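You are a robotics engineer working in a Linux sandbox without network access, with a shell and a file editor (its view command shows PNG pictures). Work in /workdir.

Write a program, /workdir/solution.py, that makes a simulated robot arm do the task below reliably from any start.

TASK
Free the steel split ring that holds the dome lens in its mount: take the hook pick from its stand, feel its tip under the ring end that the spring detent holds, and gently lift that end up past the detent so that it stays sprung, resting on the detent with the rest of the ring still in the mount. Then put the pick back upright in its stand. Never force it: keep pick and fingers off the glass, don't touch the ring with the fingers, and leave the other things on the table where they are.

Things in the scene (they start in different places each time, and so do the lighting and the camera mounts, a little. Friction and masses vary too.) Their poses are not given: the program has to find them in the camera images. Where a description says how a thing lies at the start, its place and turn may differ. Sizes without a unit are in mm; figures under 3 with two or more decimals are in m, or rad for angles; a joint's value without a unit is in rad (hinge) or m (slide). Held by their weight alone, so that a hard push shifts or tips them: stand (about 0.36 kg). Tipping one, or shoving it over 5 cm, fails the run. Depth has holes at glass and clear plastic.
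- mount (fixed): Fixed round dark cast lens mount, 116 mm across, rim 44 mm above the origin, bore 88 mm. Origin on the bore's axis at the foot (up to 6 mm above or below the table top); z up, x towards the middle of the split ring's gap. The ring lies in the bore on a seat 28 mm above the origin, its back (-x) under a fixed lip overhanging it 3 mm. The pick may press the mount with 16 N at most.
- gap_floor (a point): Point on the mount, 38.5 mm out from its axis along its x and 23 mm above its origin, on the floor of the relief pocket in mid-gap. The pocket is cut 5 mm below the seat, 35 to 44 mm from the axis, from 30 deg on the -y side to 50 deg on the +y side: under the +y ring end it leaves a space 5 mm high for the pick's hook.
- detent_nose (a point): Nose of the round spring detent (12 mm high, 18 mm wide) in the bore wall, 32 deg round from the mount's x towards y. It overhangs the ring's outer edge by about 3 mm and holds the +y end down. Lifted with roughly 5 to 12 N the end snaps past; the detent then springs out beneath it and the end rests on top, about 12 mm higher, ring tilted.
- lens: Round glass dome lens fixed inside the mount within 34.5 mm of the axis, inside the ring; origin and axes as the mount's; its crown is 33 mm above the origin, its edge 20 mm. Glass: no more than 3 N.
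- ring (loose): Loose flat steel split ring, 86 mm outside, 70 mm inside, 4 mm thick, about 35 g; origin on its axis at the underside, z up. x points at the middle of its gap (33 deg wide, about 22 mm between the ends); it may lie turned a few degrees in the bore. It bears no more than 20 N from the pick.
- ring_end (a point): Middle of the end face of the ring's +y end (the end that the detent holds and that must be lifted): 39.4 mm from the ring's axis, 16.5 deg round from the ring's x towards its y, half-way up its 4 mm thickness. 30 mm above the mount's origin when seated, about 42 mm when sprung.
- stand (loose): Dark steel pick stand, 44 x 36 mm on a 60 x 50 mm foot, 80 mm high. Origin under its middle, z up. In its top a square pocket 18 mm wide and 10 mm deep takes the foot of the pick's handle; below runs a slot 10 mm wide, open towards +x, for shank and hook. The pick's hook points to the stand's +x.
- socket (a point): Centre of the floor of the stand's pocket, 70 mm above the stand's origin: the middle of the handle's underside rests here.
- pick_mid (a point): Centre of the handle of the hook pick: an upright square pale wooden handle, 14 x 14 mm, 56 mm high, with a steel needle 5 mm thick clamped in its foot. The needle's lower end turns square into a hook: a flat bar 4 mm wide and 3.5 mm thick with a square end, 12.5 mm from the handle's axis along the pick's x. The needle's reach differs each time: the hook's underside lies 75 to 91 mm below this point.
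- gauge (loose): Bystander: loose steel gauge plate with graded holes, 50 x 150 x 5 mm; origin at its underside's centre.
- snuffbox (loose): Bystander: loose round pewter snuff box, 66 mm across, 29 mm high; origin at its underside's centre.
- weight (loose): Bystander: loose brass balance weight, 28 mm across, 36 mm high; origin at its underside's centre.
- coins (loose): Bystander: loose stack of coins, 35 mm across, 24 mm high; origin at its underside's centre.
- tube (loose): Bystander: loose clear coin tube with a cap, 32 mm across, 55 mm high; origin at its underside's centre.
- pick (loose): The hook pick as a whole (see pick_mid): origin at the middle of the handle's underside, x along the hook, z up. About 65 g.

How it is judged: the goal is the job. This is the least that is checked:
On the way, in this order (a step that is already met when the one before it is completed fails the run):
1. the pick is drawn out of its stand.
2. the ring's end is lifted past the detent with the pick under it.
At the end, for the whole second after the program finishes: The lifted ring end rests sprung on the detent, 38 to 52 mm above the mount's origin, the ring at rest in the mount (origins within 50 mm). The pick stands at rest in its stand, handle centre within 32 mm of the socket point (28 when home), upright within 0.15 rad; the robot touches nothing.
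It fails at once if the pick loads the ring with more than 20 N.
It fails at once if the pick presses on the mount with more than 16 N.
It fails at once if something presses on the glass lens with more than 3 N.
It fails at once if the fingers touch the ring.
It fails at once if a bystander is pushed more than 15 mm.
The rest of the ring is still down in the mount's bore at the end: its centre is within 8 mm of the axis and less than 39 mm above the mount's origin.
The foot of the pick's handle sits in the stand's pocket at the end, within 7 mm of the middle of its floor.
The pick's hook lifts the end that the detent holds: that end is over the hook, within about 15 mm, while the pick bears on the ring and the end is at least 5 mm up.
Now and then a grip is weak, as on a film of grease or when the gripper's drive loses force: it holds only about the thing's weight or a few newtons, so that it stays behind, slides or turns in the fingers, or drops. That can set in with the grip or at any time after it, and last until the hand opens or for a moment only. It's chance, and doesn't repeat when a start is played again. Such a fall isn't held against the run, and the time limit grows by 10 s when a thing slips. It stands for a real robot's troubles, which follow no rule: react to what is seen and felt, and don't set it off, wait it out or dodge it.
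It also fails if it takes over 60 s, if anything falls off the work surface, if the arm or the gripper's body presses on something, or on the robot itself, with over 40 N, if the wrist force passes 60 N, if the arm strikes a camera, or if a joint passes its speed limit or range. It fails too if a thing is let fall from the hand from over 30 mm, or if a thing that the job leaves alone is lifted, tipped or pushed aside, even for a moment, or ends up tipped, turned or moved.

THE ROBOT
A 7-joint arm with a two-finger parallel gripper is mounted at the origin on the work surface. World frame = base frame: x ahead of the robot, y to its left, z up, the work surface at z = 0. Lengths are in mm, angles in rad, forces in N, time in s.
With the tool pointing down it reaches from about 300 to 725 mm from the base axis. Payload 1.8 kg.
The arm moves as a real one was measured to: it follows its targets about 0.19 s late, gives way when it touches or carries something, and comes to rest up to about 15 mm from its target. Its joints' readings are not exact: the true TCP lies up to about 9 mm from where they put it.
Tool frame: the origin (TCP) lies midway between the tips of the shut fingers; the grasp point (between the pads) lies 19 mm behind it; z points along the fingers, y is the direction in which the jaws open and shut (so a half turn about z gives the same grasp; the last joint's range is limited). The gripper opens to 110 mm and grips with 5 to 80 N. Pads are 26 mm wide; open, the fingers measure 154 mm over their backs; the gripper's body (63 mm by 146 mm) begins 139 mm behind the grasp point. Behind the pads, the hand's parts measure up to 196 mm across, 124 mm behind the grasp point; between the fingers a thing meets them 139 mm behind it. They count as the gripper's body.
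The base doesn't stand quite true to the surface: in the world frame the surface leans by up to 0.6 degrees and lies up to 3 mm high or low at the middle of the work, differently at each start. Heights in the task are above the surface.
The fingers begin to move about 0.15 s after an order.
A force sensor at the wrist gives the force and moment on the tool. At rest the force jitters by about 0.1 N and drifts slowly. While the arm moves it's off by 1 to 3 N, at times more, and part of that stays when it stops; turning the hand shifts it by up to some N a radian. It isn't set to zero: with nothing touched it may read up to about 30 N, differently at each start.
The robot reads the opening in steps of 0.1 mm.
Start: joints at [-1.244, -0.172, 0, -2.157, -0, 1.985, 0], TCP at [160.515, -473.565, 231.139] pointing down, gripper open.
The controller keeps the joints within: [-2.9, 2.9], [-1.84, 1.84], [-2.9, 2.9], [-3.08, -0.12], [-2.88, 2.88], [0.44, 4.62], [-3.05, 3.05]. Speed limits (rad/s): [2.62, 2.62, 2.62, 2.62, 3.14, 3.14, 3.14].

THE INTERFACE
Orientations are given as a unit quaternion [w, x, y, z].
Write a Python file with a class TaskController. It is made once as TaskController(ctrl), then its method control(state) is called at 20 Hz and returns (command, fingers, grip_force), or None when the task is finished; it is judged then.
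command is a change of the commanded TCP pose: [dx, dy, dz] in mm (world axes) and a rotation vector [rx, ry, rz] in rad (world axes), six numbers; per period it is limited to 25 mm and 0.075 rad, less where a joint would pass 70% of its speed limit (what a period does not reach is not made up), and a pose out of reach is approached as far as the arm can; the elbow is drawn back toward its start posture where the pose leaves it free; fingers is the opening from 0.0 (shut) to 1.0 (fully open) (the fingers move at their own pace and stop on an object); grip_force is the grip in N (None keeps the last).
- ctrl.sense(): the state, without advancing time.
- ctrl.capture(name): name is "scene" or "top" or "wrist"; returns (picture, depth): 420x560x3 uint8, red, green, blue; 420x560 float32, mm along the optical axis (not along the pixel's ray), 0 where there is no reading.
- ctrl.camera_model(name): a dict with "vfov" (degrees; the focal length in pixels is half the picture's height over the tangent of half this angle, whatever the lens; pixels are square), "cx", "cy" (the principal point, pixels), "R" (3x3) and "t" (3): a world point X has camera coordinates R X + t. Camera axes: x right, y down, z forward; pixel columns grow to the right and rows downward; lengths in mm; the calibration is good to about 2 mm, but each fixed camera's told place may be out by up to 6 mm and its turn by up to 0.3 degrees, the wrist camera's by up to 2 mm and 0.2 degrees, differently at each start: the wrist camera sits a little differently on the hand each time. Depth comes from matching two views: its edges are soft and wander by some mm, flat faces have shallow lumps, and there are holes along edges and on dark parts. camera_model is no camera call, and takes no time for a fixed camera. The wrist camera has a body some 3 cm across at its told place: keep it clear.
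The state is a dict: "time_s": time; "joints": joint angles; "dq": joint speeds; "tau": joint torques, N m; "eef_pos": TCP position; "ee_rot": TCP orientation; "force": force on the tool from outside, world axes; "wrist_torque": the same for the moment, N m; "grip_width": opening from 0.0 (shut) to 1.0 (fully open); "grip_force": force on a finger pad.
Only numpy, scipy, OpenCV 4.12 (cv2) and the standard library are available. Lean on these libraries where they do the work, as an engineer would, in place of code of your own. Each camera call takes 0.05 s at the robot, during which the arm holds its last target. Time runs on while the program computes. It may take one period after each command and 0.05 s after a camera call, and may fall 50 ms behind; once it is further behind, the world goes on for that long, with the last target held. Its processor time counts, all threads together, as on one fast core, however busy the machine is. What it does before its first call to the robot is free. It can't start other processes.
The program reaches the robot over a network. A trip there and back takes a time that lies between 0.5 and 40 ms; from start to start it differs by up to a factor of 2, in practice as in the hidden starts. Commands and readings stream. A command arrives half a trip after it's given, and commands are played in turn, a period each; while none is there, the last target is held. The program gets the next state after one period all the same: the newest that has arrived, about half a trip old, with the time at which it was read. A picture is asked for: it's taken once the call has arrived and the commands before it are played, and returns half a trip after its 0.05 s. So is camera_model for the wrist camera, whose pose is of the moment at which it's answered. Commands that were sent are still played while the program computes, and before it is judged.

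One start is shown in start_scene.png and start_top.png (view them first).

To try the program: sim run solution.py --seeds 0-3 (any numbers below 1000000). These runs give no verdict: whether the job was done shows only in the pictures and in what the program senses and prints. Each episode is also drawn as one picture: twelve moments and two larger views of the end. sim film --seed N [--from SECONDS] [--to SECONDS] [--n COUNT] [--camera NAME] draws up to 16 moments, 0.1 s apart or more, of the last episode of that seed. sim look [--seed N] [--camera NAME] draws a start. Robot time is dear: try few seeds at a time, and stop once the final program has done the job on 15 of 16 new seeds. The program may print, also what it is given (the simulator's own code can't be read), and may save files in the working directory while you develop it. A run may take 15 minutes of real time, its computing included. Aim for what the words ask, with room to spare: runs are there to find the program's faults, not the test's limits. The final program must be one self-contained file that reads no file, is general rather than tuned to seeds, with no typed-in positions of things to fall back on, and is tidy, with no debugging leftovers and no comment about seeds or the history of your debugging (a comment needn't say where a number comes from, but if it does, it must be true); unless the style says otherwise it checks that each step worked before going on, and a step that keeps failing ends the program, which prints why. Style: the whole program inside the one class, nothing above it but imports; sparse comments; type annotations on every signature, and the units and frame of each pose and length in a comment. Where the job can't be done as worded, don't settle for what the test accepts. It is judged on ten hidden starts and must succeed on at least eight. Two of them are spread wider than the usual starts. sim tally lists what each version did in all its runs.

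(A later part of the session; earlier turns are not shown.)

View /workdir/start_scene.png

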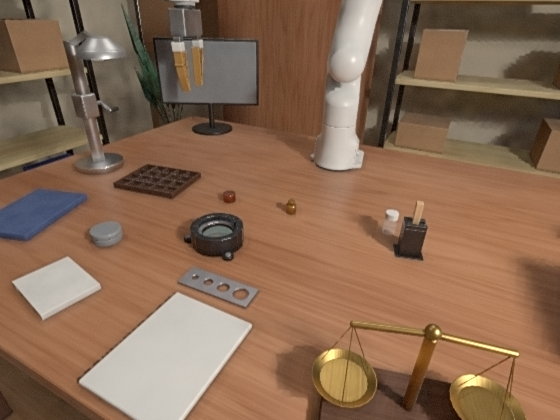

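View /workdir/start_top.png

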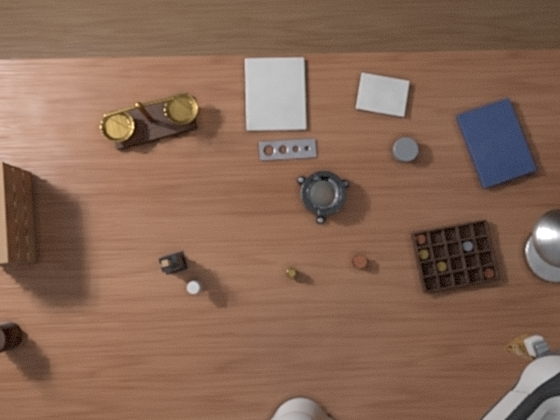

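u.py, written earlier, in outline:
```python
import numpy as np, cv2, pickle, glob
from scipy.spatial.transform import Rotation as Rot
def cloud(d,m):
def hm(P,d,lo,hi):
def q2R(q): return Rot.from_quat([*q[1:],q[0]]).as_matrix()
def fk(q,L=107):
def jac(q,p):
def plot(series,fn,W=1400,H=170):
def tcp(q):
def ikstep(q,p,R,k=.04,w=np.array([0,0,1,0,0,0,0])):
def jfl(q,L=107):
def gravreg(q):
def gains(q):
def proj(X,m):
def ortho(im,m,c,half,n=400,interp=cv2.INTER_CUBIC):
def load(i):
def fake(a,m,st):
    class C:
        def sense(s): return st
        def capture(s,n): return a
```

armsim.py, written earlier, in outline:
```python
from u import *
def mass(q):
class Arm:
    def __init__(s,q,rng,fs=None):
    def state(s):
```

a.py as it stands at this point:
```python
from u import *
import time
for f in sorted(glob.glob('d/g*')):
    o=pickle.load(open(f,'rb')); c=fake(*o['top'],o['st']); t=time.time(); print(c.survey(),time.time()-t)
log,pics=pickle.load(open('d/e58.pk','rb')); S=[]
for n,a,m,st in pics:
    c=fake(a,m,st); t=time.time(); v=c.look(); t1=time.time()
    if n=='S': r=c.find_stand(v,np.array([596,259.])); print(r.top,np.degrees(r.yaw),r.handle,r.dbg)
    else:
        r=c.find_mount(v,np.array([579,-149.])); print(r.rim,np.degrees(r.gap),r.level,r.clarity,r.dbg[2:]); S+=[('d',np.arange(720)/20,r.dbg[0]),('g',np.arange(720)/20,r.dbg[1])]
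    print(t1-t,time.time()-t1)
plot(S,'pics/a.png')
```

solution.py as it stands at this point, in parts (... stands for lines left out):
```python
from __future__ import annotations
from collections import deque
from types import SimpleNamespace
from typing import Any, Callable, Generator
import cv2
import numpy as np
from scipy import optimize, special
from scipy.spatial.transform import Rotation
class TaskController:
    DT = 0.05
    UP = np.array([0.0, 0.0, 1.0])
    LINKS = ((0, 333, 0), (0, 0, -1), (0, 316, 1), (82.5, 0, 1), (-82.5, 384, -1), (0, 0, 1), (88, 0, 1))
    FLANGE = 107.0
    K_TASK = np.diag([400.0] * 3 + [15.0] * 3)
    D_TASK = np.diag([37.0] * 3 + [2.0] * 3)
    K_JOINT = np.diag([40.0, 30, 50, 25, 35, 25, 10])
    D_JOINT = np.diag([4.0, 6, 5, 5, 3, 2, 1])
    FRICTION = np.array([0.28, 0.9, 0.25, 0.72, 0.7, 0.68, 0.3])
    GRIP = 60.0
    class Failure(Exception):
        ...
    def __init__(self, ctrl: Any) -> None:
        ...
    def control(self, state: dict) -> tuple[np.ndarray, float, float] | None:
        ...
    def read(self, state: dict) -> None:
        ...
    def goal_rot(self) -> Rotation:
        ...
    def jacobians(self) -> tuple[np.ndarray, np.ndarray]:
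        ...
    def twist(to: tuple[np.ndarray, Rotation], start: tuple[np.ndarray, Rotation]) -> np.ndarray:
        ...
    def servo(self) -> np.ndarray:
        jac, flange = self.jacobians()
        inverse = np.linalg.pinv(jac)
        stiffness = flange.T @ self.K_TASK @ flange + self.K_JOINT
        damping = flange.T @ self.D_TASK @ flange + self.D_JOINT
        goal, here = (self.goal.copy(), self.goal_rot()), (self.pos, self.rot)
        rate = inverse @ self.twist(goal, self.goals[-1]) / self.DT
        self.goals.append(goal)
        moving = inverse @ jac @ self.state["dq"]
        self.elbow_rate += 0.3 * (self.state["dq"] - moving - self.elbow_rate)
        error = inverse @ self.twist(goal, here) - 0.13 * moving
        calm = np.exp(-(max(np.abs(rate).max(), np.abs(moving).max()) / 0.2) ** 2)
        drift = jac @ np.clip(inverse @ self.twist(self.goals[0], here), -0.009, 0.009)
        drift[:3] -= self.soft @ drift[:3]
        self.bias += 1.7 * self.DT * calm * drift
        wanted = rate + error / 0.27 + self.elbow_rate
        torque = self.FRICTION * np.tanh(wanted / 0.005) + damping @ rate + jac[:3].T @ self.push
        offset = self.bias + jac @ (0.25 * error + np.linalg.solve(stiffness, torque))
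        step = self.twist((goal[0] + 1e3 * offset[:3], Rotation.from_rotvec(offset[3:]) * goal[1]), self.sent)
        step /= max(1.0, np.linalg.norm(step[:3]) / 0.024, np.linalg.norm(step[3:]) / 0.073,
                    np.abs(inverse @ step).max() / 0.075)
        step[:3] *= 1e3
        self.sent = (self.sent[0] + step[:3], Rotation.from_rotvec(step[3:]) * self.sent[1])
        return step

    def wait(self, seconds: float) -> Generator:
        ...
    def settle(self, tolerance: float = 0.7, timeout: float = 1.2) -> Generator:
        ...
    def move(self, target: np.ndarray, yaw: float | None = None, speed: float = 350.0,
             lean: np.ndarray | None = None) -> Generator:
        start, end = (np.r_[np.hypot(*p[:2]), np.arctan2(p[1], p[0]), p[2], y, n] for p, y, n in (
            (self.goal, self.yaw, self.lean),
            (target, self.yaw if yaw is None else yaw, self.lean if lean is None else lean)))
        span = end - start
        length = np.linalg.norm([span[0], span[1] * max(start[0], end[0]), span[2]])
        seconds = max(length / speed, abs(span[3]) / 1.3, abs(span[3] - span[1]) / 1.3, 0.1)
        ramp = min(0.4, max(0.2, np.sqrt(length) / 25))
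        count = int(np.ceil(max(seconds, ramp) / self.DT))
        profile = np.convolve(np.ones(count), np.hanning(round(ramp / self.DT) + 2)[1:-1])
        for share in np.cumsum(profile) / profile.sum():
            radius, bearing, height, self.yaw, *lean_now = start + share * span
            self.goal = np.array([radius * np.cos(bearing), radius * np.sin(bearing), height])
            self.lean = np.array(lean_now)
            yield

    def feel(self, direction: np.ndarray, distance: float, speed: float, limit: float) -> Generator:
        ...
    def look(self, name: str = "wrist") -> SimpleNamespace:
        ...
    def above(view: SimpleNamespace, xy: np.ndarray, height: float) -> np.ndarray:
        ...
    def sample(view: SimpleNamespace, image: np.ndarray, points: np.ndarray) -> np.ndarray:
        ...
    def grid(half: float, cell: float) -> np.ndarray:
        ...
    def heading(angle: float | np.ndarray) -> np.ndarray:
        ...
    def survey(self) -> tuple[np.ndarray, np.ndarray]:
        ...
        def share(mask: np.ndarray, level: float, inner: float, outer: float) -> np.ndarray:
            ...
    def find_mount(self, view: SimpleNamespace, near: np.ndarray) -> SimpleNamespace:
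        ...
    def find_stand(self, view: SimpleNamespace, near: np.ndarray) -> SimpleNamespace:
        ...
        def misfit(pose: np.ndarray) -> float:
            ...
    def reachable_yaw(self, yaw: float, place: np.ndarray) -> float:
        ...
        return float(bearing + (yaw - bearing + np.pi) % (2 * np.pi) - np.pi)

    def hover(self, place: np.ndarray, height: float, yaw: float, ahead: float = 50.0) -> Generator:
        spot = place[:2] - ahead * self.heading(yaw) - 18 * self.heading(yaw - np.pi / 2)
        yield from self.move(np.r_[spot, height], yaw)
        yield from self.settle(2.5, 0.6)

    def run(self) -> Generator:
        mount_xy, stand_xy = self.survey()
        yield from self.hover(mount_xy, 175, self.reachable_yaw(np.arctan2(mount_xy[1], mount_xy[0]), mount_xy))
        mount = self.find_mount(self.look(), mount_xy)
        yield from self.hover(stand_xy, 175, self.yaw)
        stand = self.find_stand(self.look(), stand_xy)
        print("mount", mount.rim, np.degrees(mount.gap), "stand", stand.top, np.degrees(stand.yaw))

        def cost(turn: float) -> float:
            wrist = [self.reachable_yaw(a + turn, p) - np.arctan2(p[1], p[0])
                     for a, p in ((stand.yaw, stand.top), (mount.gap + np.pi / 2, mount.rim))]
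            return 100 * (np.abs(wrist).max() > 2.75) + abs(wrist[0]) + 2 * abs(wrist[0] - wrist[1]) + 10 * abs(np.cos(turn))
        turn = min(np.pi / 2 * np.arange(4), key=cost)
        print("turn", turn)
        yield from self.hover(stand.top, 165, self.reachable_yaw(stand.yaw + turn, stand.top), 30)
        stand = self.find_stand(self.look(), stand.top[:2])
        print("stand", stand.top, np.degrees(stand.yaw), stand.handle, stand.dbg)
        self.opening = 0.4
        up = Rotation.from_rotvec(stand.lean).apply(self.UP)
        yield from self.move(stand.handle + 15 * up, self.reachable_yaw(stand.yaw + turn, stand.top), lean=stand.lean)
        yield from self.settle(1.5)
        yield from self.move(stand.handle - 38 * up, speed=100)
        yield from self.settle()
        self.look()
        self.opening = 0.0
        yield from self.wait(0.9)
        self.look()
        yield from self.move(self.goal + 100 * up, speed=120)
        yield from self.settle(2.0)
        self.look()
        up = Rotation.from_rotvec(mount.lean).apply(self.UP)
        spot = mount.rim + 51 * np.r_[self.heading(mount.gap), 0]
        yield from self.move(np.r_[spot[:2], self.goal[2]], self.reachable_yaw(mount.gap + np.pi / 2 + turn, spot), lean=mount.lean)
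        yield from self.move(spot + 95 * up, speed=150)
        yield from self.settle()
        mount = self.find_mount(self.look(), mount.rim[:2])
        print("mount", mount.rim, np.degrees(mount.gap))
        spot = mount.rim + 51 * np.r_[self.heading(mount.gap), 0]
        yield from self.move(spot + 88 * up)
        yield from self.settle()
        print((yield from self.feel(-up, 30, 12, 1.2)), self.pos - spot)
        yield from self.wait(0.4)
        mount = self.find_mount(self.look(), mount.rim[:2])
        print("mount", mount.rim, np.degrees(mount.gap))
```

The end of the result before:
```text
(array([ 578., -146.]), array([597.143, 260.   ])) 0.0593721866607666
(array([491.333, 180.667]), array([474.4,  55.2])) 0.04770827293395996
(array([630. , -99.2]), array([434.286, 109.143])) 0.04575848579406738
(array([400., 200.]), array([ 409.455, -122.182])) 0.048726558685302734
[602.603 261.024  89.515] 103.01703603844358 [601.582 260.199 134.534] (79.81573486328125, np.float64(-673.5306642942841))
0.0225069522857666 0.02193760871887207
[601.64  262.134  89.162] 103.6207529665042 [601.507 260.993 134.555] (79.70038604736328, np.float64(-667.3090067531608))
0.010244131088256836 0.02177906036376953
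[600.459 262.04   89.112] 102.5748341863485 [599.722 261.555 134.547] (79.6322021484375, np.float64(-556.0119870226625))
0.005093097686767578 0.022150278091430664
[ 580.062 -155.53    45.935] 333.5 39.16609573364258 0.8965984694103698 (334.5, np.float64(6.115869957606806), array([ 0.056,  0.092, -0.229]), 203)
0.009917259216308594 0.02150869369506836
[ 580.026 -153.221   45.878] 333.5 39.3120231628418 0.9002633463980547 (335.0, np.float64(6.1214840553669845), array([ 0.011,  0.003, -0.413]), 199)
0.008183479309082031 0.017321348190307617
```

```bash
cd /workdir; cat > go.sh <<'E'
cat solution.py dev_tail.py > dev.py; sim run dev.py --seeds $1
E
sh go.sh 0-1
```

```text
seed 0: ran (15.92 s, 0.08 s of it while the program computed)
  peaks (forces smoothed over 0.04 s; joint_speed as a share of its limit): {'wrist_N': 3.62, 'joint_speed': 0.47}
  printed:
    mount [ 580.79 -154.56   47.02] 333.5 stand [602.17 264.68  90.73] 103.29462285732698
    turn 4.71238898038469
    stand [602.14 263.67  90.02] 103.98833773213795 [601.49 263.02 135.29] (79.59769439697266, np.float64(-605.0403371793146))
    Stopped: too little of the mount's rim is in view
    id 58
seed 1: ran (17.72 s, 0.07 s of it while the program computed)
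  peaks (forces smoothed over 0.04 s; joint_speed as a share of its limit): {'wrist_N': 3.79, 'joint_speed': 0.45}
  printed:
    mount [501.05 168.36  45.66] 24.000000000000004 stand [485.85  43.9   84.93] 85.939276936298
    turn 4.71238898038469
    stand [487.08  44.02  84.63] 85.62402713240427 [487.3   45.29 130.15] (79.68223571777344, np.float64(-627.9698074961965))
    mount [501.91 169.61  45.04] 7.499999999999999
    True [-0.23  1.3  78.94]
    Stopped: too little of the mount's rim is in view
    id 17
seed 0 drawn, picture: /workdir/pics/film_9_0.png
seed 1 drawn, picture: /workdir/pics/film_9_1.png
2 run
```

```bash
cd /workdir; cat > shots.py <<'E'
from u import *
import sys
ims=[]
for i in sys.argv[1].split(','):
    L,S=load(i); S=[s for s in S if s[0]=='wrist']
    a,b=(int(x) for x in sys.argv[2].split(':'))
    for n,(im,d),m,st,w in S[a:b]:
        c=im[110:290,170:350,::-1]; x=cv2.resize(c,None,fx=2.5,fy=2.5,interpolation=cv2.INTER_CUBIC)
        dd=cv2.applyColorMap((np.clip((d[110:290,170:350]-170)/170,0,1)*255).astype('u1'),cv2.COLORMAP_TURBO); dd[d[110:290,170:350]==0]=0
        cv2.putText(x,'%.1f'%st['time_s'],(3,14),0,.5,(0,255,255))
        ims.append(np.vstack([x,cv2.resize(dd,None,fx=2.5,fy=2.5,interpolation=0)]) if len(sys.argv)>3 else x)
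while len(ims)%4: ims.append(ims[0]*0)
cv2.imwrite('pics/a.png',np.vstack([np.hstack(ims[i:i+4]) for i in range(0,len(ims),4)]))
E
cat > tr.py <<'E'
from u import *
import sys
L,S=load(sys.argv[1]); a,b=float(sys.argv[2]),float(sys.argv[3]); L=[l for l in L if a<=l[0]['time_s']<=b]
t=np.array([l[0]['time_s'] for l in L]); P=np.array([l[0]['eef_pos'] for l in L]); G=np.array([l[1] for l in L]); R=np.array([q2R(l[0]['ee_rot']) for l in L]); RG=Rot.from_quat([l[2] for l in L]).as_matrix()
T=P+R[:,:,2]*73; TG=G+RG[:,:,2]*73; B=RG[-1]*[1,1,-1]; F=np.array([l[0]['force'] for l in L])
e=np.r_[np.zeros((2,3)),T[2:]-TG[:-2]]
plot([('tip',t,(T-T[-1])@B),('goal',t,(TG-T[-1])@B),('err',t,np.clip(e@B,-5,5)),('rot',t,np.clip(Rot.from_matrix(R@RG.transpose(0,2,1)).as_rotvec()*1e3,-30,30)),('F',t,(F-F[0])@B),('bias',t,np.array([l[5][:3] for l in L])*1e3@B),('grip',t,[[l[0]['grip_force'],l[0]['grip_width']*110] for l in L])],'pics/b.png')
w=None
for l in L:
    k=l[3]
    if k!=w: print('%.2f'%l[0]['time_s'],k,end=' | '); w=k
E
python3 shots.py 58,17 3:8 d; python3 tr.py 17 0 20
```

View /workdir/pics/a.png

View /workdir/pics/b.png

```text
0.00 run:303/hover:298/move:138 | 2.83 run:303/hover:299/settle:121 | 3.43 run:305/hover:298/move:138 | 4.25 run:305/hover:299/settle:121 | 4.50 run:315/hover:298/move:138 | 5.12 run:315/hover:299/settle:121 | 5.62 run:320/move:138 | 6.19 run:321/settle:121 | 6.84 run:322/move:138 | 7.64 run:323/settle:121 | 8.04 run:326/wait:111 | 9.01 run:328/move:138 | 10.28 run:329/settle:121 | 10.72 run:333/move:138 | 11.64 run:334/move:138 | 12.24 run:335/settle:121 | 13.44 run:339/move:138 | 13.86 run:340/settle:121 | 15.06 run:341/feel:144 | 15.96 run:342/wait:111 | 16.36  |
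```

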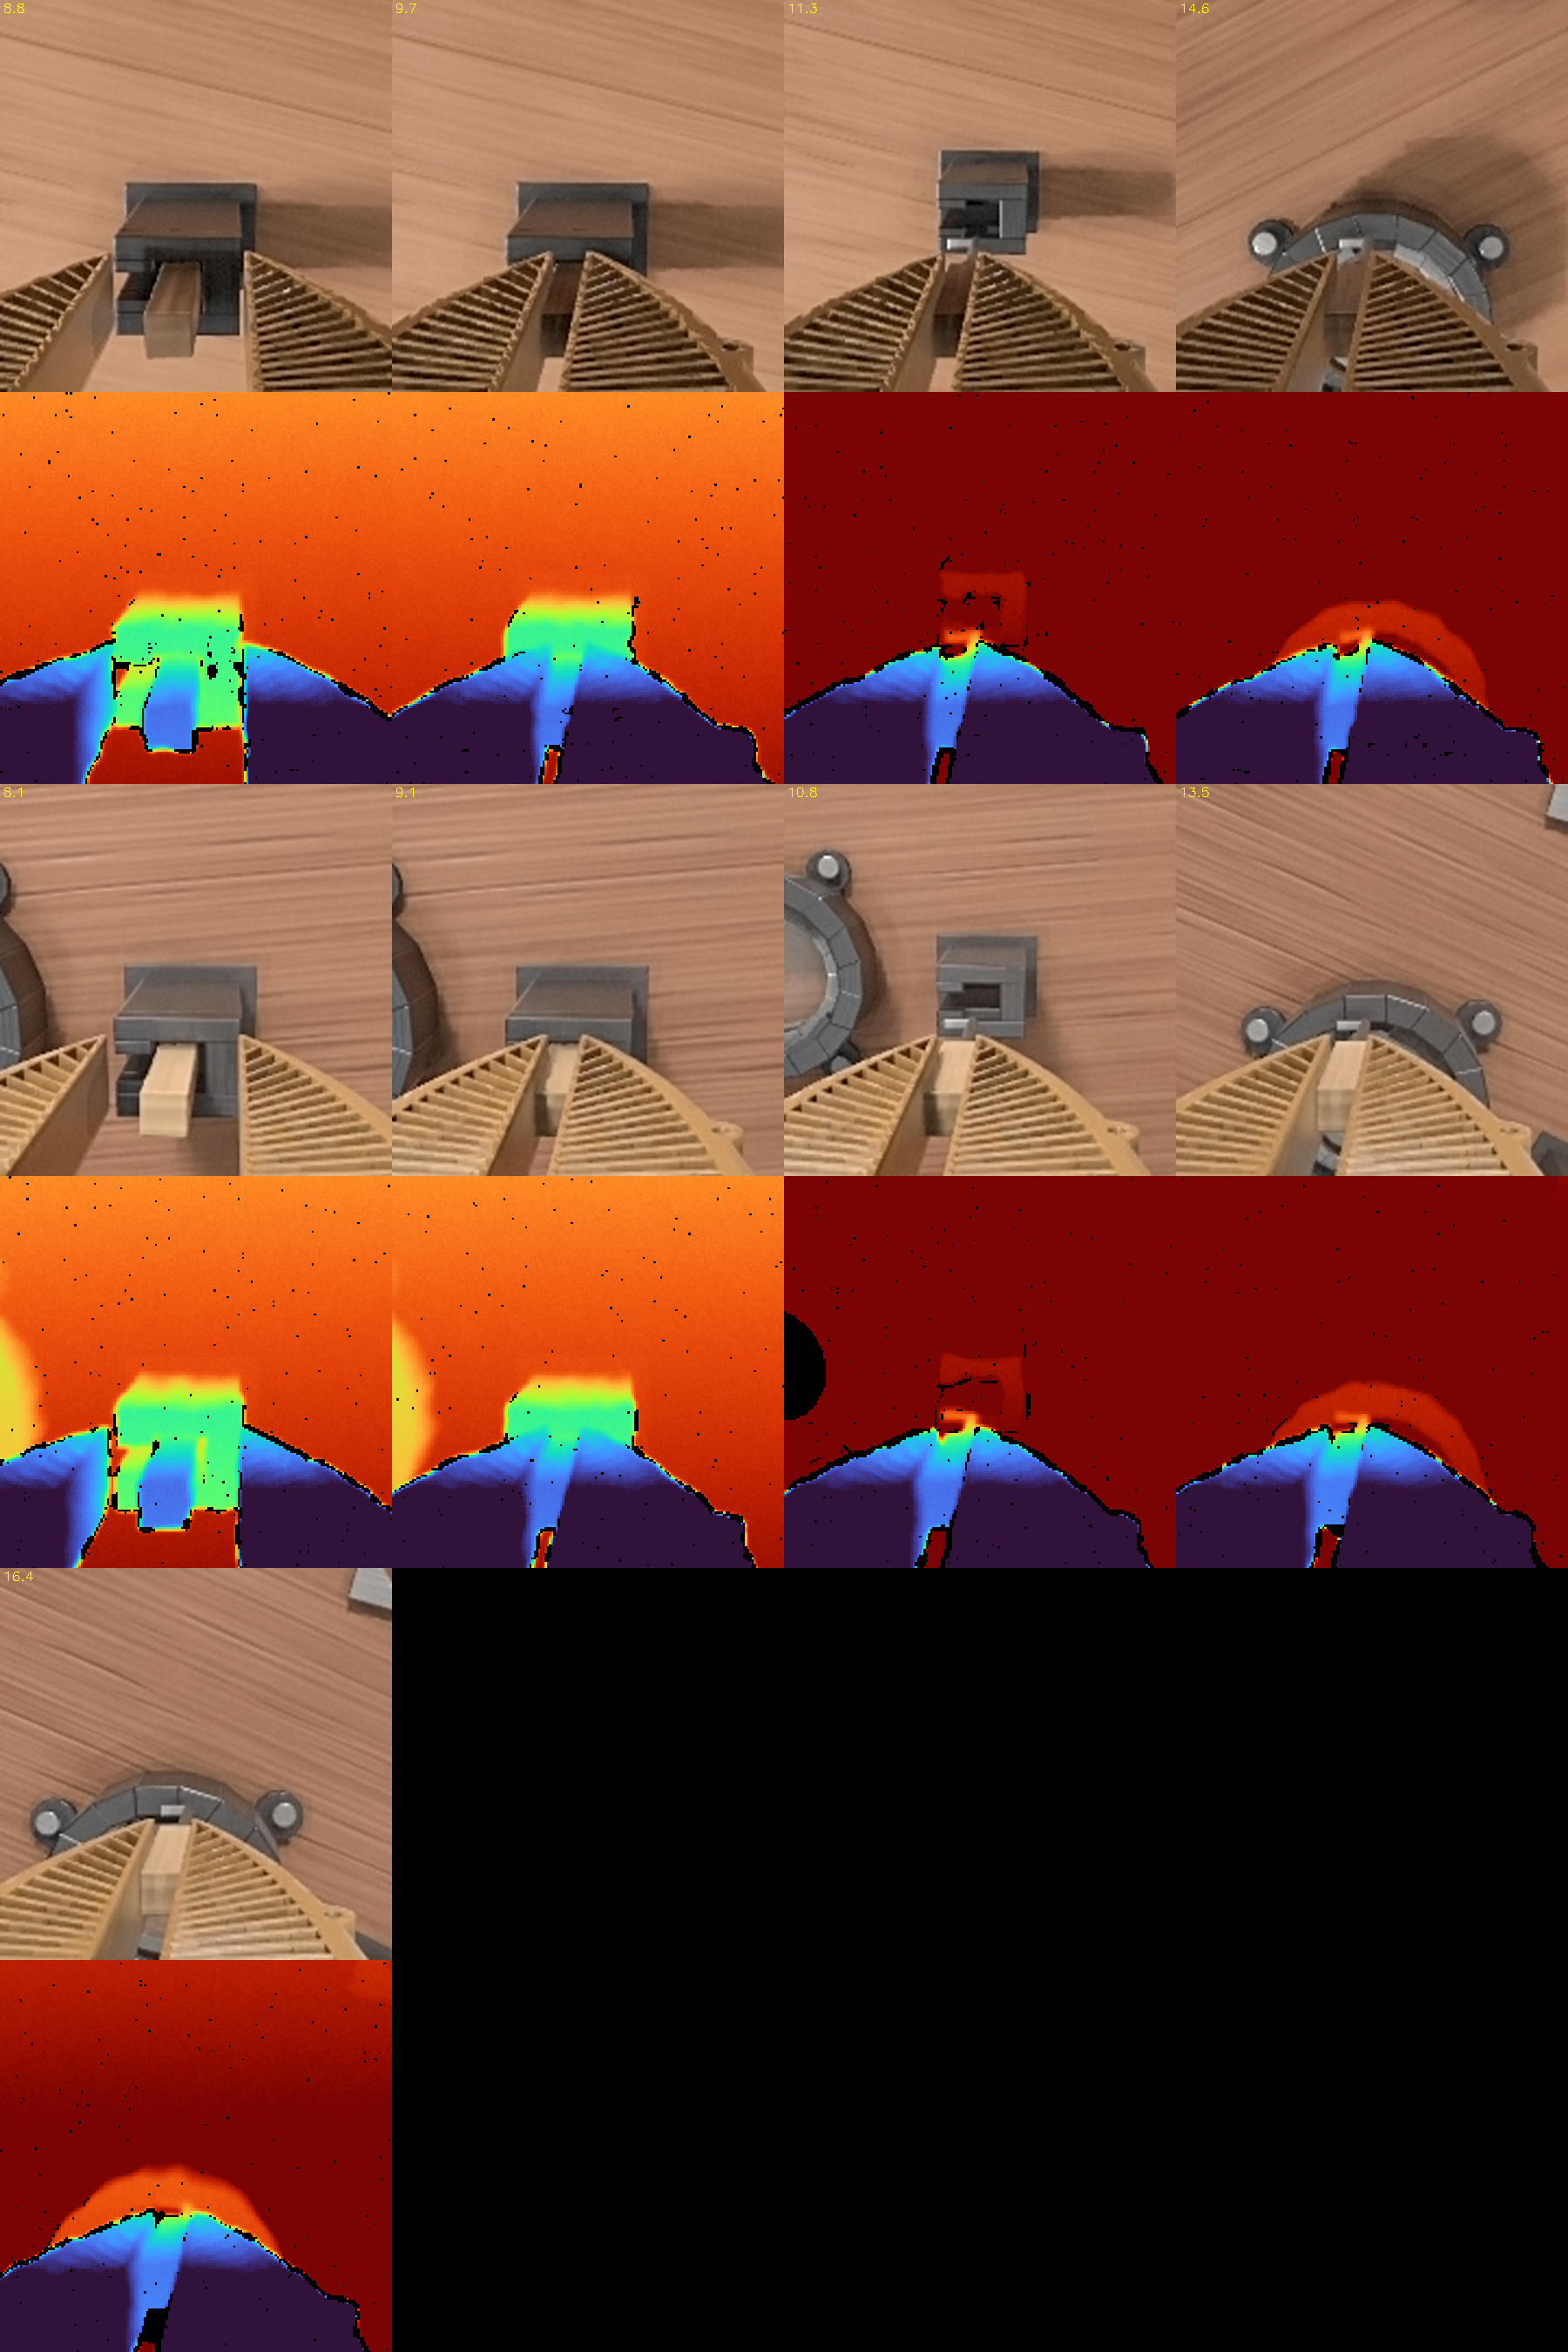

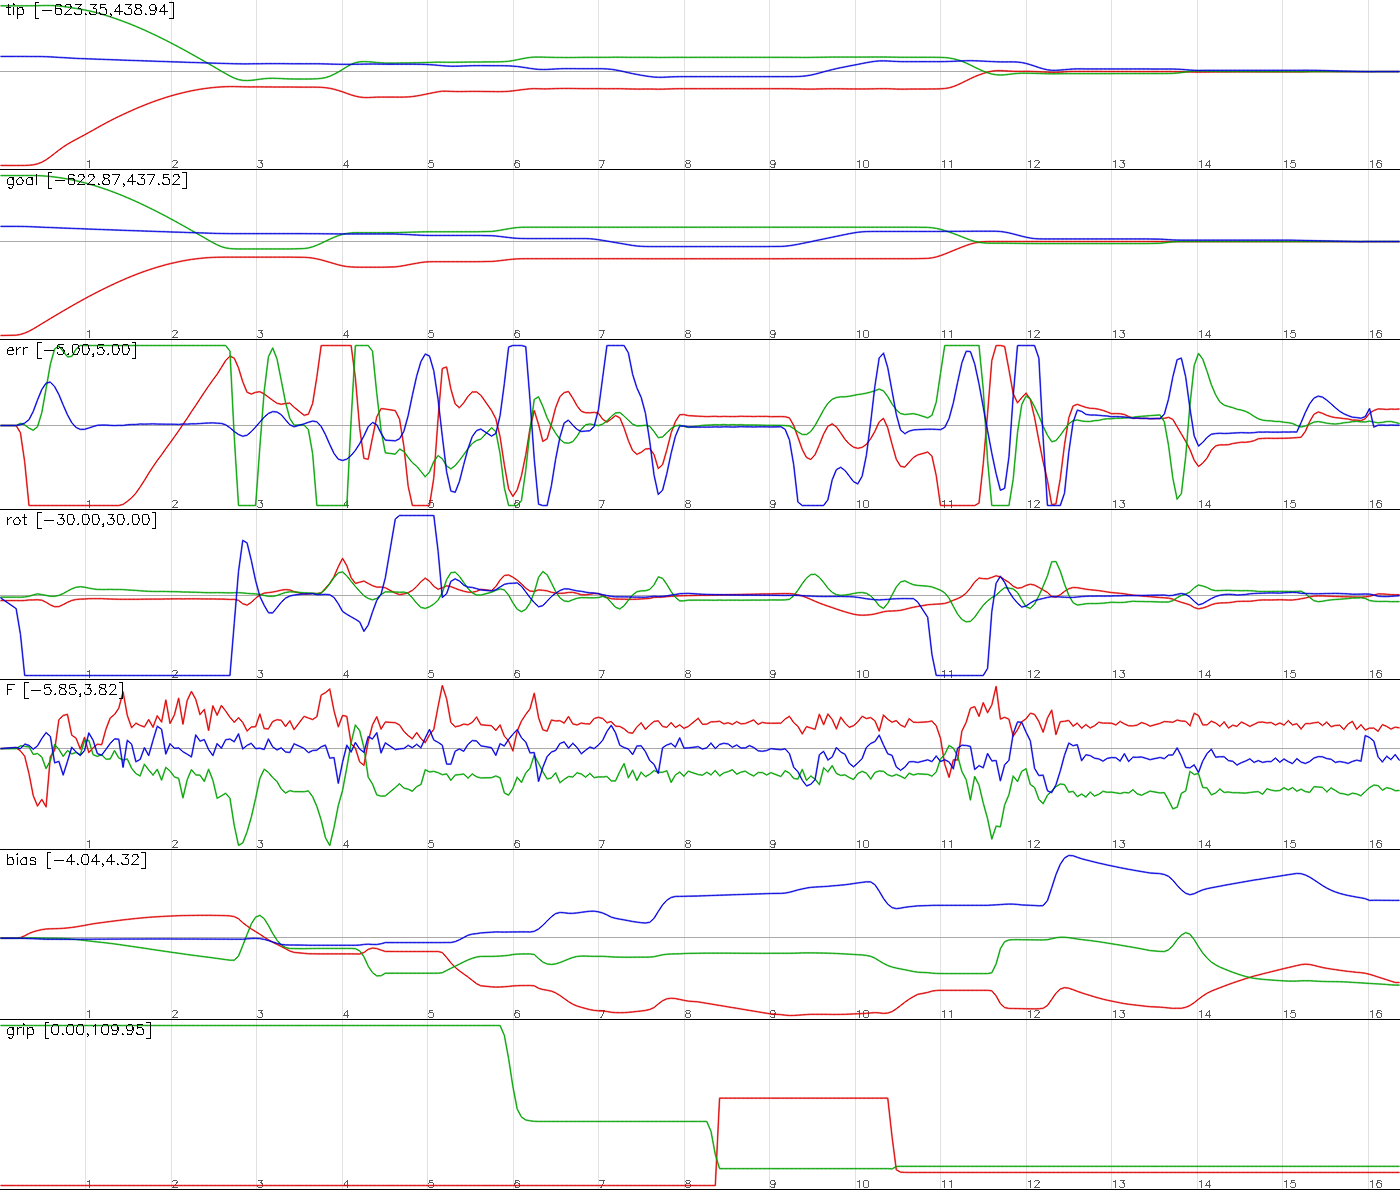

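```bash
cd /workdir; cat > t2.py <<'E'
from armsim import *
import sys,re
from multiprocessing import Pool
src=open('solution.py').read()
def run(a):
    subs,seed=a; s=src
    for x,y in subs: assert x in s,x; s=s.replace(x,y)
    ns={}; exec(s,ns); T=ns['TaskController']; rng=np.random.default_rng(seed); arm=Arm(Q0,rng); res=[]
    class C:
        def sense(s): return arm.state()
    class U(T):
        def run(s):
            p=np.array([rng.uniform(400,620),rng.uniform(-200,250),175]); yaw=rng.uniform(1,2)
            for d,sp in[(None,350),([rng.uniform(-50,50),-np.sign(p[1])*200,0],350),([30,20,-30],350),([0,0,-53],100),([0,0,100],120),([40,0,-60],150),([3,2,-5],350),([-12,0,0],350)]:
                t0=arm.t; g0=s.goal.copy(); tg=p if d is None else s.goal+d; u=(tg-g0)/np.linalg.norm(tg-g0); ov=0;lat=0
                for _ in s.move(tg,yaw,sp):
                    yield; e=s.pos+s.rot.apply([0,0,73])+[0,0,73]-tg; ov=max(ov,e@u); lat=max(lat,np.linalg.norm(e-u*(e@u)))
                t1=arm.t
                for _ in s.settle(.7,2): yield; ov=max(ov,(s.pos-tg)@u)
                res.append([t1-t0,arm.t-t1,ov,lat])
    c=U(C())
    while (r:=c.control(arm.state())) is not None: arm.step(r[0])
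    return res
V={'base':[],
 'calm':[('damping @ rate','calm * damping @ rate'),('0.25 * error','0.25 * calm * error')],
 'calm+ramp':[('damping @ rate','calm * damping @ rate'),('0.25 * error','0.25 * calm * error'),('min(0.4, max(0.2, np.sqrt(length) / 25))','min(0.6, max(0.3, np.sqrt(length) / 15))')],
 'ramp':[('min(0.4, max(0.2, np.sqrt(length) / 25))','min(0.8, max(0.4, np.sqrt(length) / 12))')],
 'half+ramp':[('damping @ rate','(.4+.6*calm) * damping @ rate'),('0.25 * error','0.25 * calm * error'),('min(0.4, max(0.2, np.sqrt(length) / 25))','min(0.6, max(0.3, np.sqrt(length) / 15))')],
 'half+ramp+c':[('/ 0.2) ** 2','/ 0.06) ** 2'),('damping @ rate','(.5+.5*calm) * damping @ rate'),('0.25 * error','0.25 * calm * error'),('min(0.4, max(0.2, np.sqrt(length) / 25))','min(0.6, max(0.35, np.sqrt(length) / 15))')],
 'half+ramp+c+i':[('1.7 * self','2.5 * self'),('/ 0.2) ** 2','/ 0.06) ** 2'),('damping @ rate','(.5+.5*calm) * damping @ rate'),('0.25 * error','0.45 * calm * error'),('min(0.4, max(0.2, np.sqrt(length) / 25))','min(0.6, max(0.35, np.sqrt(length) / 15))')],
}
if __name__=='__main__':
    P=Pool(4)
    for k,v in V.items():
        R=np.array(P.map(run,[(v,s) for s in range(12)])); m=R.mean(0); print(k,m[:,:2].sum(),'\n settle',m[:,1],'\n over',m[:,2],'\n lat',m[:,3])
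E
export OMP_NUM_THREADS=1 OPENBLAS_NUM_THREADS=1; python3 t2.py
for s in 4 5 6 7 8 9 10 11 12 13 14 15; do sim look --seed $s --camera top; done | cut -d' ' -f2 > l.txt
python3 - <<'E'
import cv2,numpy as np
I=[cv2.resize(cv2.imread(f.strip())[130:310,150:420],None,fx=2,fy=2,interpolation=cv2.INTER_CUBIC) for f in open('/workdir/l.txt')]
cv2.imwrite('/workdir/pics/a.png',np.vstack([np.hstack(I[i:i+3]) for i in range(0,12,3)]))
E
```

View /workdir/pics/a.png

```text
base 18.10833333333346 
 settle [1.358 1.683 1.488 1.017 1.254 1.183 1.271 1.188] 
 over [6.666 9.169 9.272 5.018 5.708 7.951 1.147 2.427] 
 lat [111.87   10.862   3.197   2.17    1.259   2.274   1.162   1.131]
calm 18.27083333333346 
 settle [1.254 1.071 1.504 0.996 1.25  1.525 1.621 1.383] 
 over [2.346 3.283 2.426 2.744 2.733 1.599 1.81  0.911] 
 lat [110.999  10.015   2.093   1.208   1.787   3.026   0.968   0.688]
calm+ramp 20.60833333333349 
 settle [1.267 1.004 1.55  1.388 1.513 1.088 1.679 1.567] 
 over [1.644 1.626 1.664 2.581 3.148 1.208 1.209 1.156] 
 lat [111.08   10.245   2.125   1.532   2.476   3.299   1.447   0.673]
ramp 21.2458333333335 
 settle [0.833 1.133 1.704 1.05  1.288 1.508 1.433 0.85 ] 
 over [1.802 1.603 2.735 3.023 3.133 3.29  0.282 0.701] 
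 lat [112.117  10.404   2.251   2.157   1.485   1.698   2.096   1.346]
half+ramp 20.258333333333486 
 settle [1.137 1.092 1.717 1.563 1.708 1.171 1.104 1.213] 
 over [2.096 2.702 2.438 3.238 3.912 2.518 1.022 0.569] 
 lat [111.133  10.336   2.061   2.671   2.895   3.655   1.256   0.88 ]
half+ramp+c 18.10416666666679 
 settle [1.254 0.942 1.267 0.817 0.75  1.158 1.042 1.121] 
 over [1.958 3.137 1.316 1.388 1.748 2.031 0.478 0.   ] 
 lat [111.125  10.127   2.139   1.111   1.596   2.922   1.318   1.165]
half+ramp+c+i 16.712500000000105 
 settle [1.117 0.821 0.946 0.813 0.796 1.038 0.721 0.708] 
 over [1.96  3.149 1.451 1.556 1.604 1.975 0.803 0.027] 
 lat [111.125  10.229   2.163   1.273   1.922   3.345   1.266   1.074]
```

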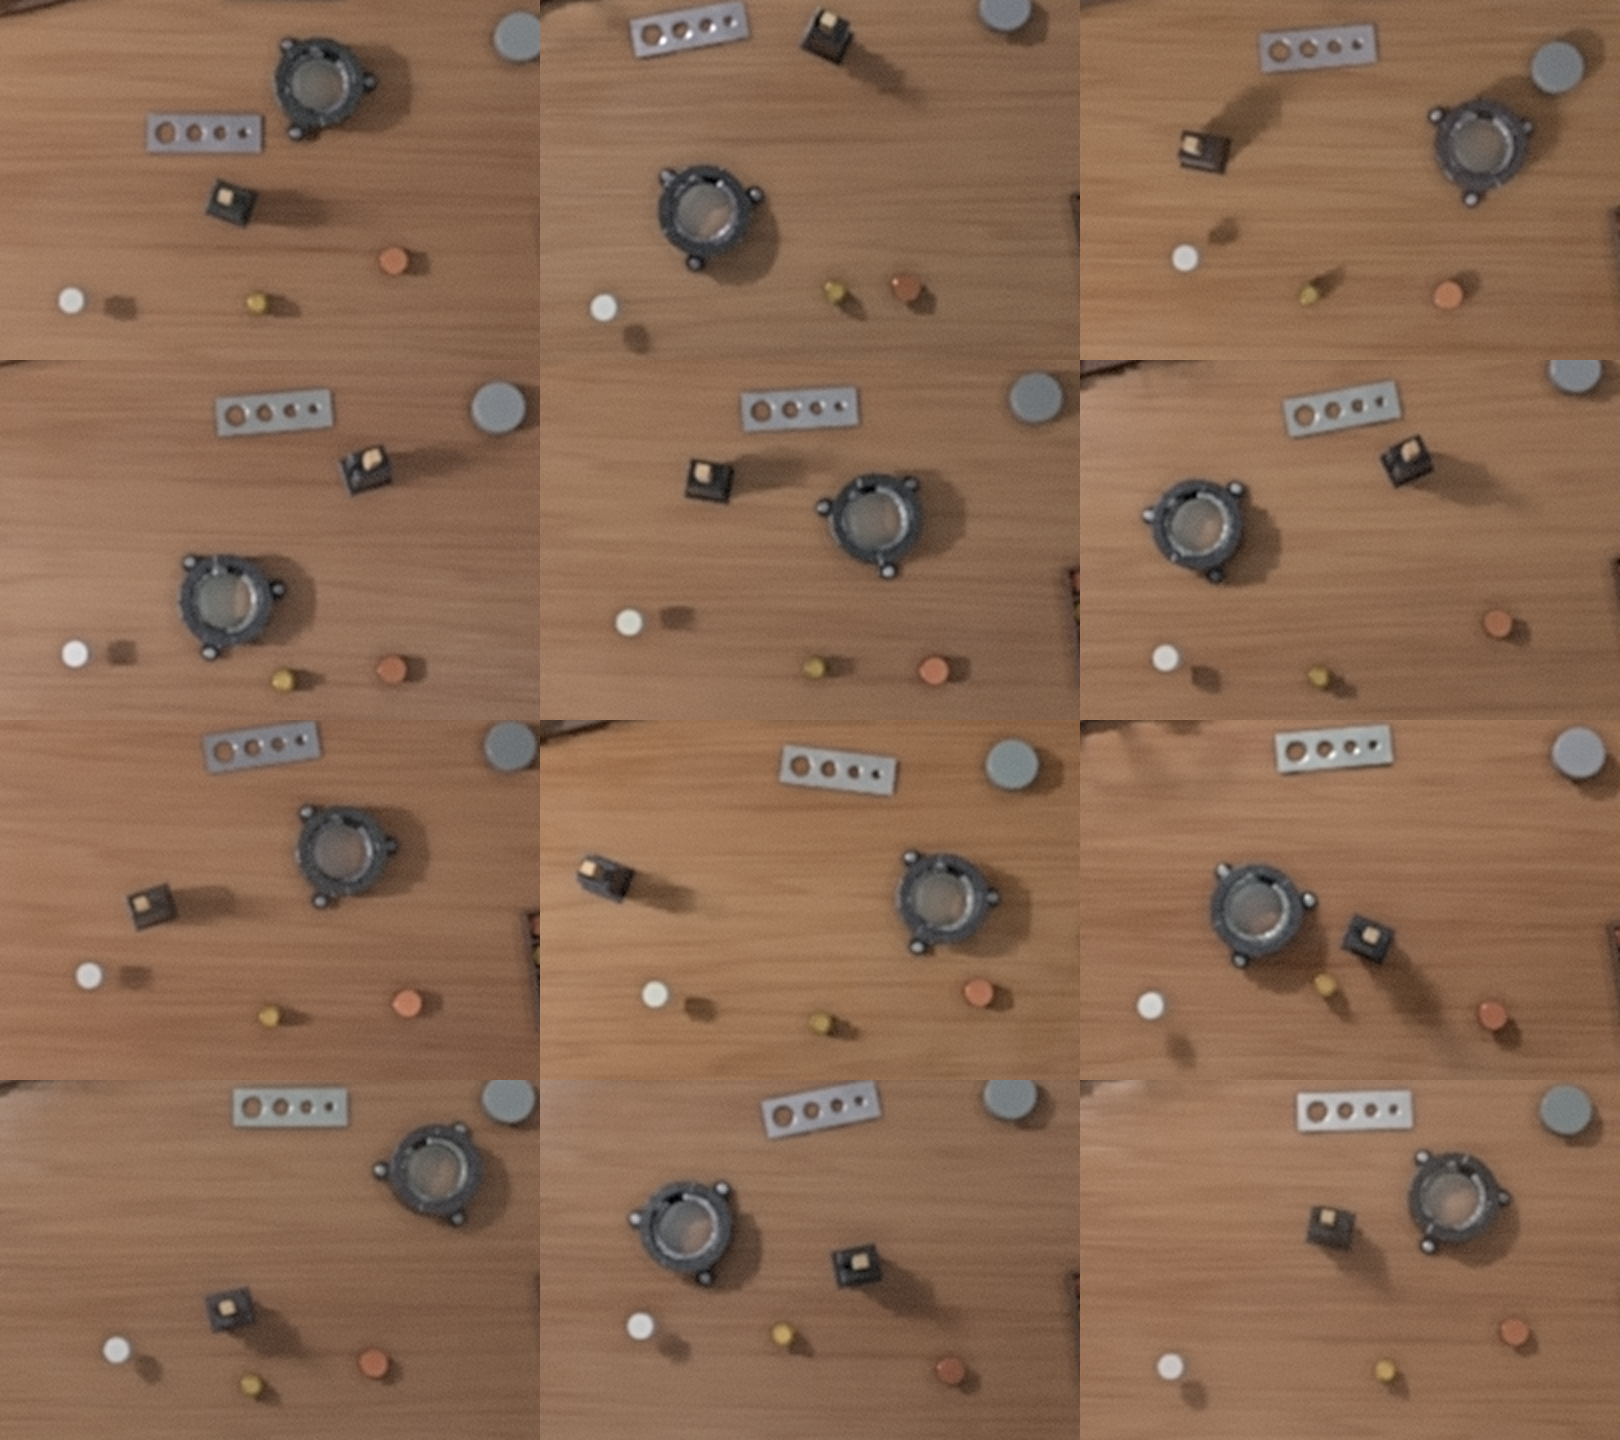

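```bash
cd /workdir; python3 - <<'E'
s=open('solution.py').read()
for x,y in [('1.7 * self','2.5 * self'),('/ 0.2) ** 2','/ 0.06) ** 2'),('damping @ rate','0.5 * (1 + calm) * damping @ rate'),('0.25 * error','0.45 * calm * error'),('min(0.4, max(0.2, np.sqrt(length) / 25))','min(0.6, max(0.35, np.sqrt(length) / 15))')]:
    s=s.replace(x,y)
s=s[:s.index('    def run(self)')]+'''    def find_hook(self, view: SimpleNamespace) -> np.ndarray:
        local = (view.points[180:260, 220:300].reshape(-1, 3) - view.tcp) @ view.tool.as_matrix()
        near = local[(local[:, 2] > 50) & (local[:, 2] < 88) & (np.abs(local[:, 1]) < 9) & (local[:, 0] > 0) & (local[:, 0] < 22)]
        bar = near[near[:, 0] > 5]
        level = np.percentile(bar[:, 2], 35)
        bar = bar[np.abs(bar[:, 2] - level) < 5]
        return np.array([np.percentile(bar[:, 0], 95) - 12, bar[:, 1].mean(), level + 3.5])

    def hook_at(self, mount: SimpleNamespace, angle: float, radius: float, height: float) -> tuple[np.ndarray, float]:
        tilt = Rotation.from_rotvec(mount.lean)
        yaw = self.reachable_yaw(angle + np.pi / 2, mount.rim)
        point = mount.rim + tilt.apply(np.r_[radius * self.heading(angle), height])
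        return point - (tilt * Rotation.from_euler("xz", [np.pi, yaw])).apply(self.heel + [5, 0, 0]), yaw

    def hook_height(self, mount: SimpleNamespace) -> float:
        return float(Rotation.from_rotvec(mount.lean).apply(self.UP) @ (self.pos + self.rot.apply(self.heel + [5, 0, 0]) - mount.rim))

    def run(self) -> Generator:
        mount_xy, stand_xy = self.survey()
        yield from self.hover(stand_xy, 175, np.arctan2(stand_xy[1], stand_xy[0]) + np.pi / 2)
        stand = self.find_stand(self.look(), stand_xy)
        self.opening = 0.55
        up = Rotation.from_rotvec(stand.lean).apply(self.UP)
        yield from self.move(stand.handle + 15 * up, self.reachable_yaw(stand.yaw, stand.top), lean=stand.lean)
        yield from self.settle(1.5)
        stand = self.find_stand(self.look(), stand.top[:2])
        print("stand", stand.top, np.degrees(stand.yaw), stand.handle, stand.dbg)
        yield from self.move(stand.handle - 38 * up, self.reachable_yaw(stand.yaw, stand.top), speed=100)
        yield from self.settle()
        self.look()
        self.opening = 0.0
        yield from self.wait(0.6)
        self.look()
        home = self.pos.copy(), self.yaw
        yield from self.move(self.goal + 100 * up, speed=120)
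        yield from self.settle(2.0)
        self.look()
        yield from self.hover(mount_xy, self.goal[2], self.reachable_yaw(np.pi / 2, mount_xy), 65)
        view = self.look()
        mount = self.find_mount(view, mount_xy)
        self.heel = self.find_hook(view)
        print("mount", mount.rim, np.degrees(mount.gap), self.heel)
        gap = mount.gap
        up = Rotation.from_rotvec(mount.lean).apply(self.UP)
        yield from self.move(*self.hook_at(mount, gap, 51, 25), lean=mount.lean)
        yield from self.settle(1.5)
        view = self.look()
        mount = self.find_mount(view, mount.rim[:2])
        self.heel = self.find_hook(view)
        print("mount", mount.rim, np.degrees(mount.gap), self.heel)
        yield from self.move(*self.hook_at(mount, gap, 51, 9))
        yield from self.wait(0.3)
        print((yield from self.feel(-up, 20, 10, 1.2)))
        yield from self.wait(0.3)
        print("touch", self.hook_height(mount))
        self.heel[2] += self.hook_height(mount)
        view = self.look()
        print(self.find_mount(view, mount.rim[:2]).rim)
        yield from self.move(*self.hook_at(mount, gap, 51, 3))
        yield from self.move(*self.hook_at(mount, gap, 38.3, 2))
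        yield from self.settle()
        view = self.look()
        print(self.find_mount(view, mount.rim[:2]).rim)
        print((yield from self.feel(-up, 26, 12, 1.2)))
        yield from self.wait(0.2)
        floor = self.hook_height(mount)
        print("floor", floor)
        self.look()
        if floor > -19:
            return
        self.soft = np.outer(up, up)
        for u in np.linspace(0, 1, 28):
            self.goal, self.yaw = self.hook_at(mount, gap + np.radians(17.3) * u, 38.3 - u, floor)
            yield
        yield from self.wait(0.4)
        self.look()
        zero = np.mean(self.forces, 0)
        for k in range(100):
            rise = self.hook_height(mount) - floor
            load = -(self.force - zero) @ up
            if rise > 7 or load > 15:
                break
            self.goal, self.yaw = self.hook_at(mount, gap + np.radians(17.3), 37.3, floor + rise + 1)
            self.push = up * 0.25 * k
            yield
        self.push = np.zeros(3)
        self.goal, self.yaw = self.hook_at(mount, gap + np.radians(17.3), 37.3, floor + 15)
        self.soft = np.zeros((3, 3))
        yield from self.wait(1.0)
        self.look()
        yield from self.move(*self.hook_at(mount, gap + np.radians(17.3), 37.3, floor + 9))
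        yield from self.wait(0.4)
        self.look()
        for u in np.linspace(1, 0, 20):
            self.goal, self.yaw = self.hook_at(mount, gap + np.radians(17.3) * u, 38.3 - u, floor + 9)
            yield
        yield from self.wait(0.3)
        self.look()
        yield from self.move(*self.hook_at(mount, gap, 38.3, 25), speed=60)
        yield from self.wait(0.3)
        self.look()
'''
open('solution.py','w').write(s)
E
sh go.sh 0-1
```

```text
seed 0: ran (30.27 s, 0.07 s of it while the program computed)
  peaks (forces smoothed over 0.04 s; joint_speed as a share of its limit): {'wrist_N': 2.93, 'joint_speed': 0.28}
  printed:
    stand [600.83 262.68  89.7 ] 103.1816026987525 [600.25 262.42 135.13] (79.60274505615234, np.float64(-523.6172583015373))
    mount [ 578.33 -158.     45.39] 333.0 [-1.89 -1.66 83.63]
    mount [ 580.06 -155.86   46.35] 333.5 [-0.3  -1.56 81.82]
    True
    touch -3.823514343533165
    [ 579.89 -155.29   46.08]
    [ 580.2  -155.38   46.08]
    True
    floor -20.90746048693233
    id 58
seed 1: ran (28.2 s, 0.07 s of it while the program computed)
  peaks (forces smoothed over 0.04 s; joint_speed as a share of its limit): {'wrist_N': 3.26, 'joint_speed': 0.25}
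  printed:
    stand [484.23  42.54  84.23] 84.07571313208598 [484.76  44.24 129.71] (79.59127807617188, np.float64(-618.2099362376509))
    mount [499.66 164.3   44.56] 24.000000000000004 [-0.61 -2.99 81.9 ]
    mount [500.74 165.4   44.81] 25.0 [-0.29 -2.33 79.61]
    True
    touch -3.507608506677436
    [500.55 166.68  44.74]
    [500.55 166.67  44.89]
    True
    floor -21.02876980964326
    id 17
seed 0 drawn, picture: /workdir/pics/film_11_0.png
seed 1 drawn, picture: /workdir/pics/film_11_1.png
2 run
```

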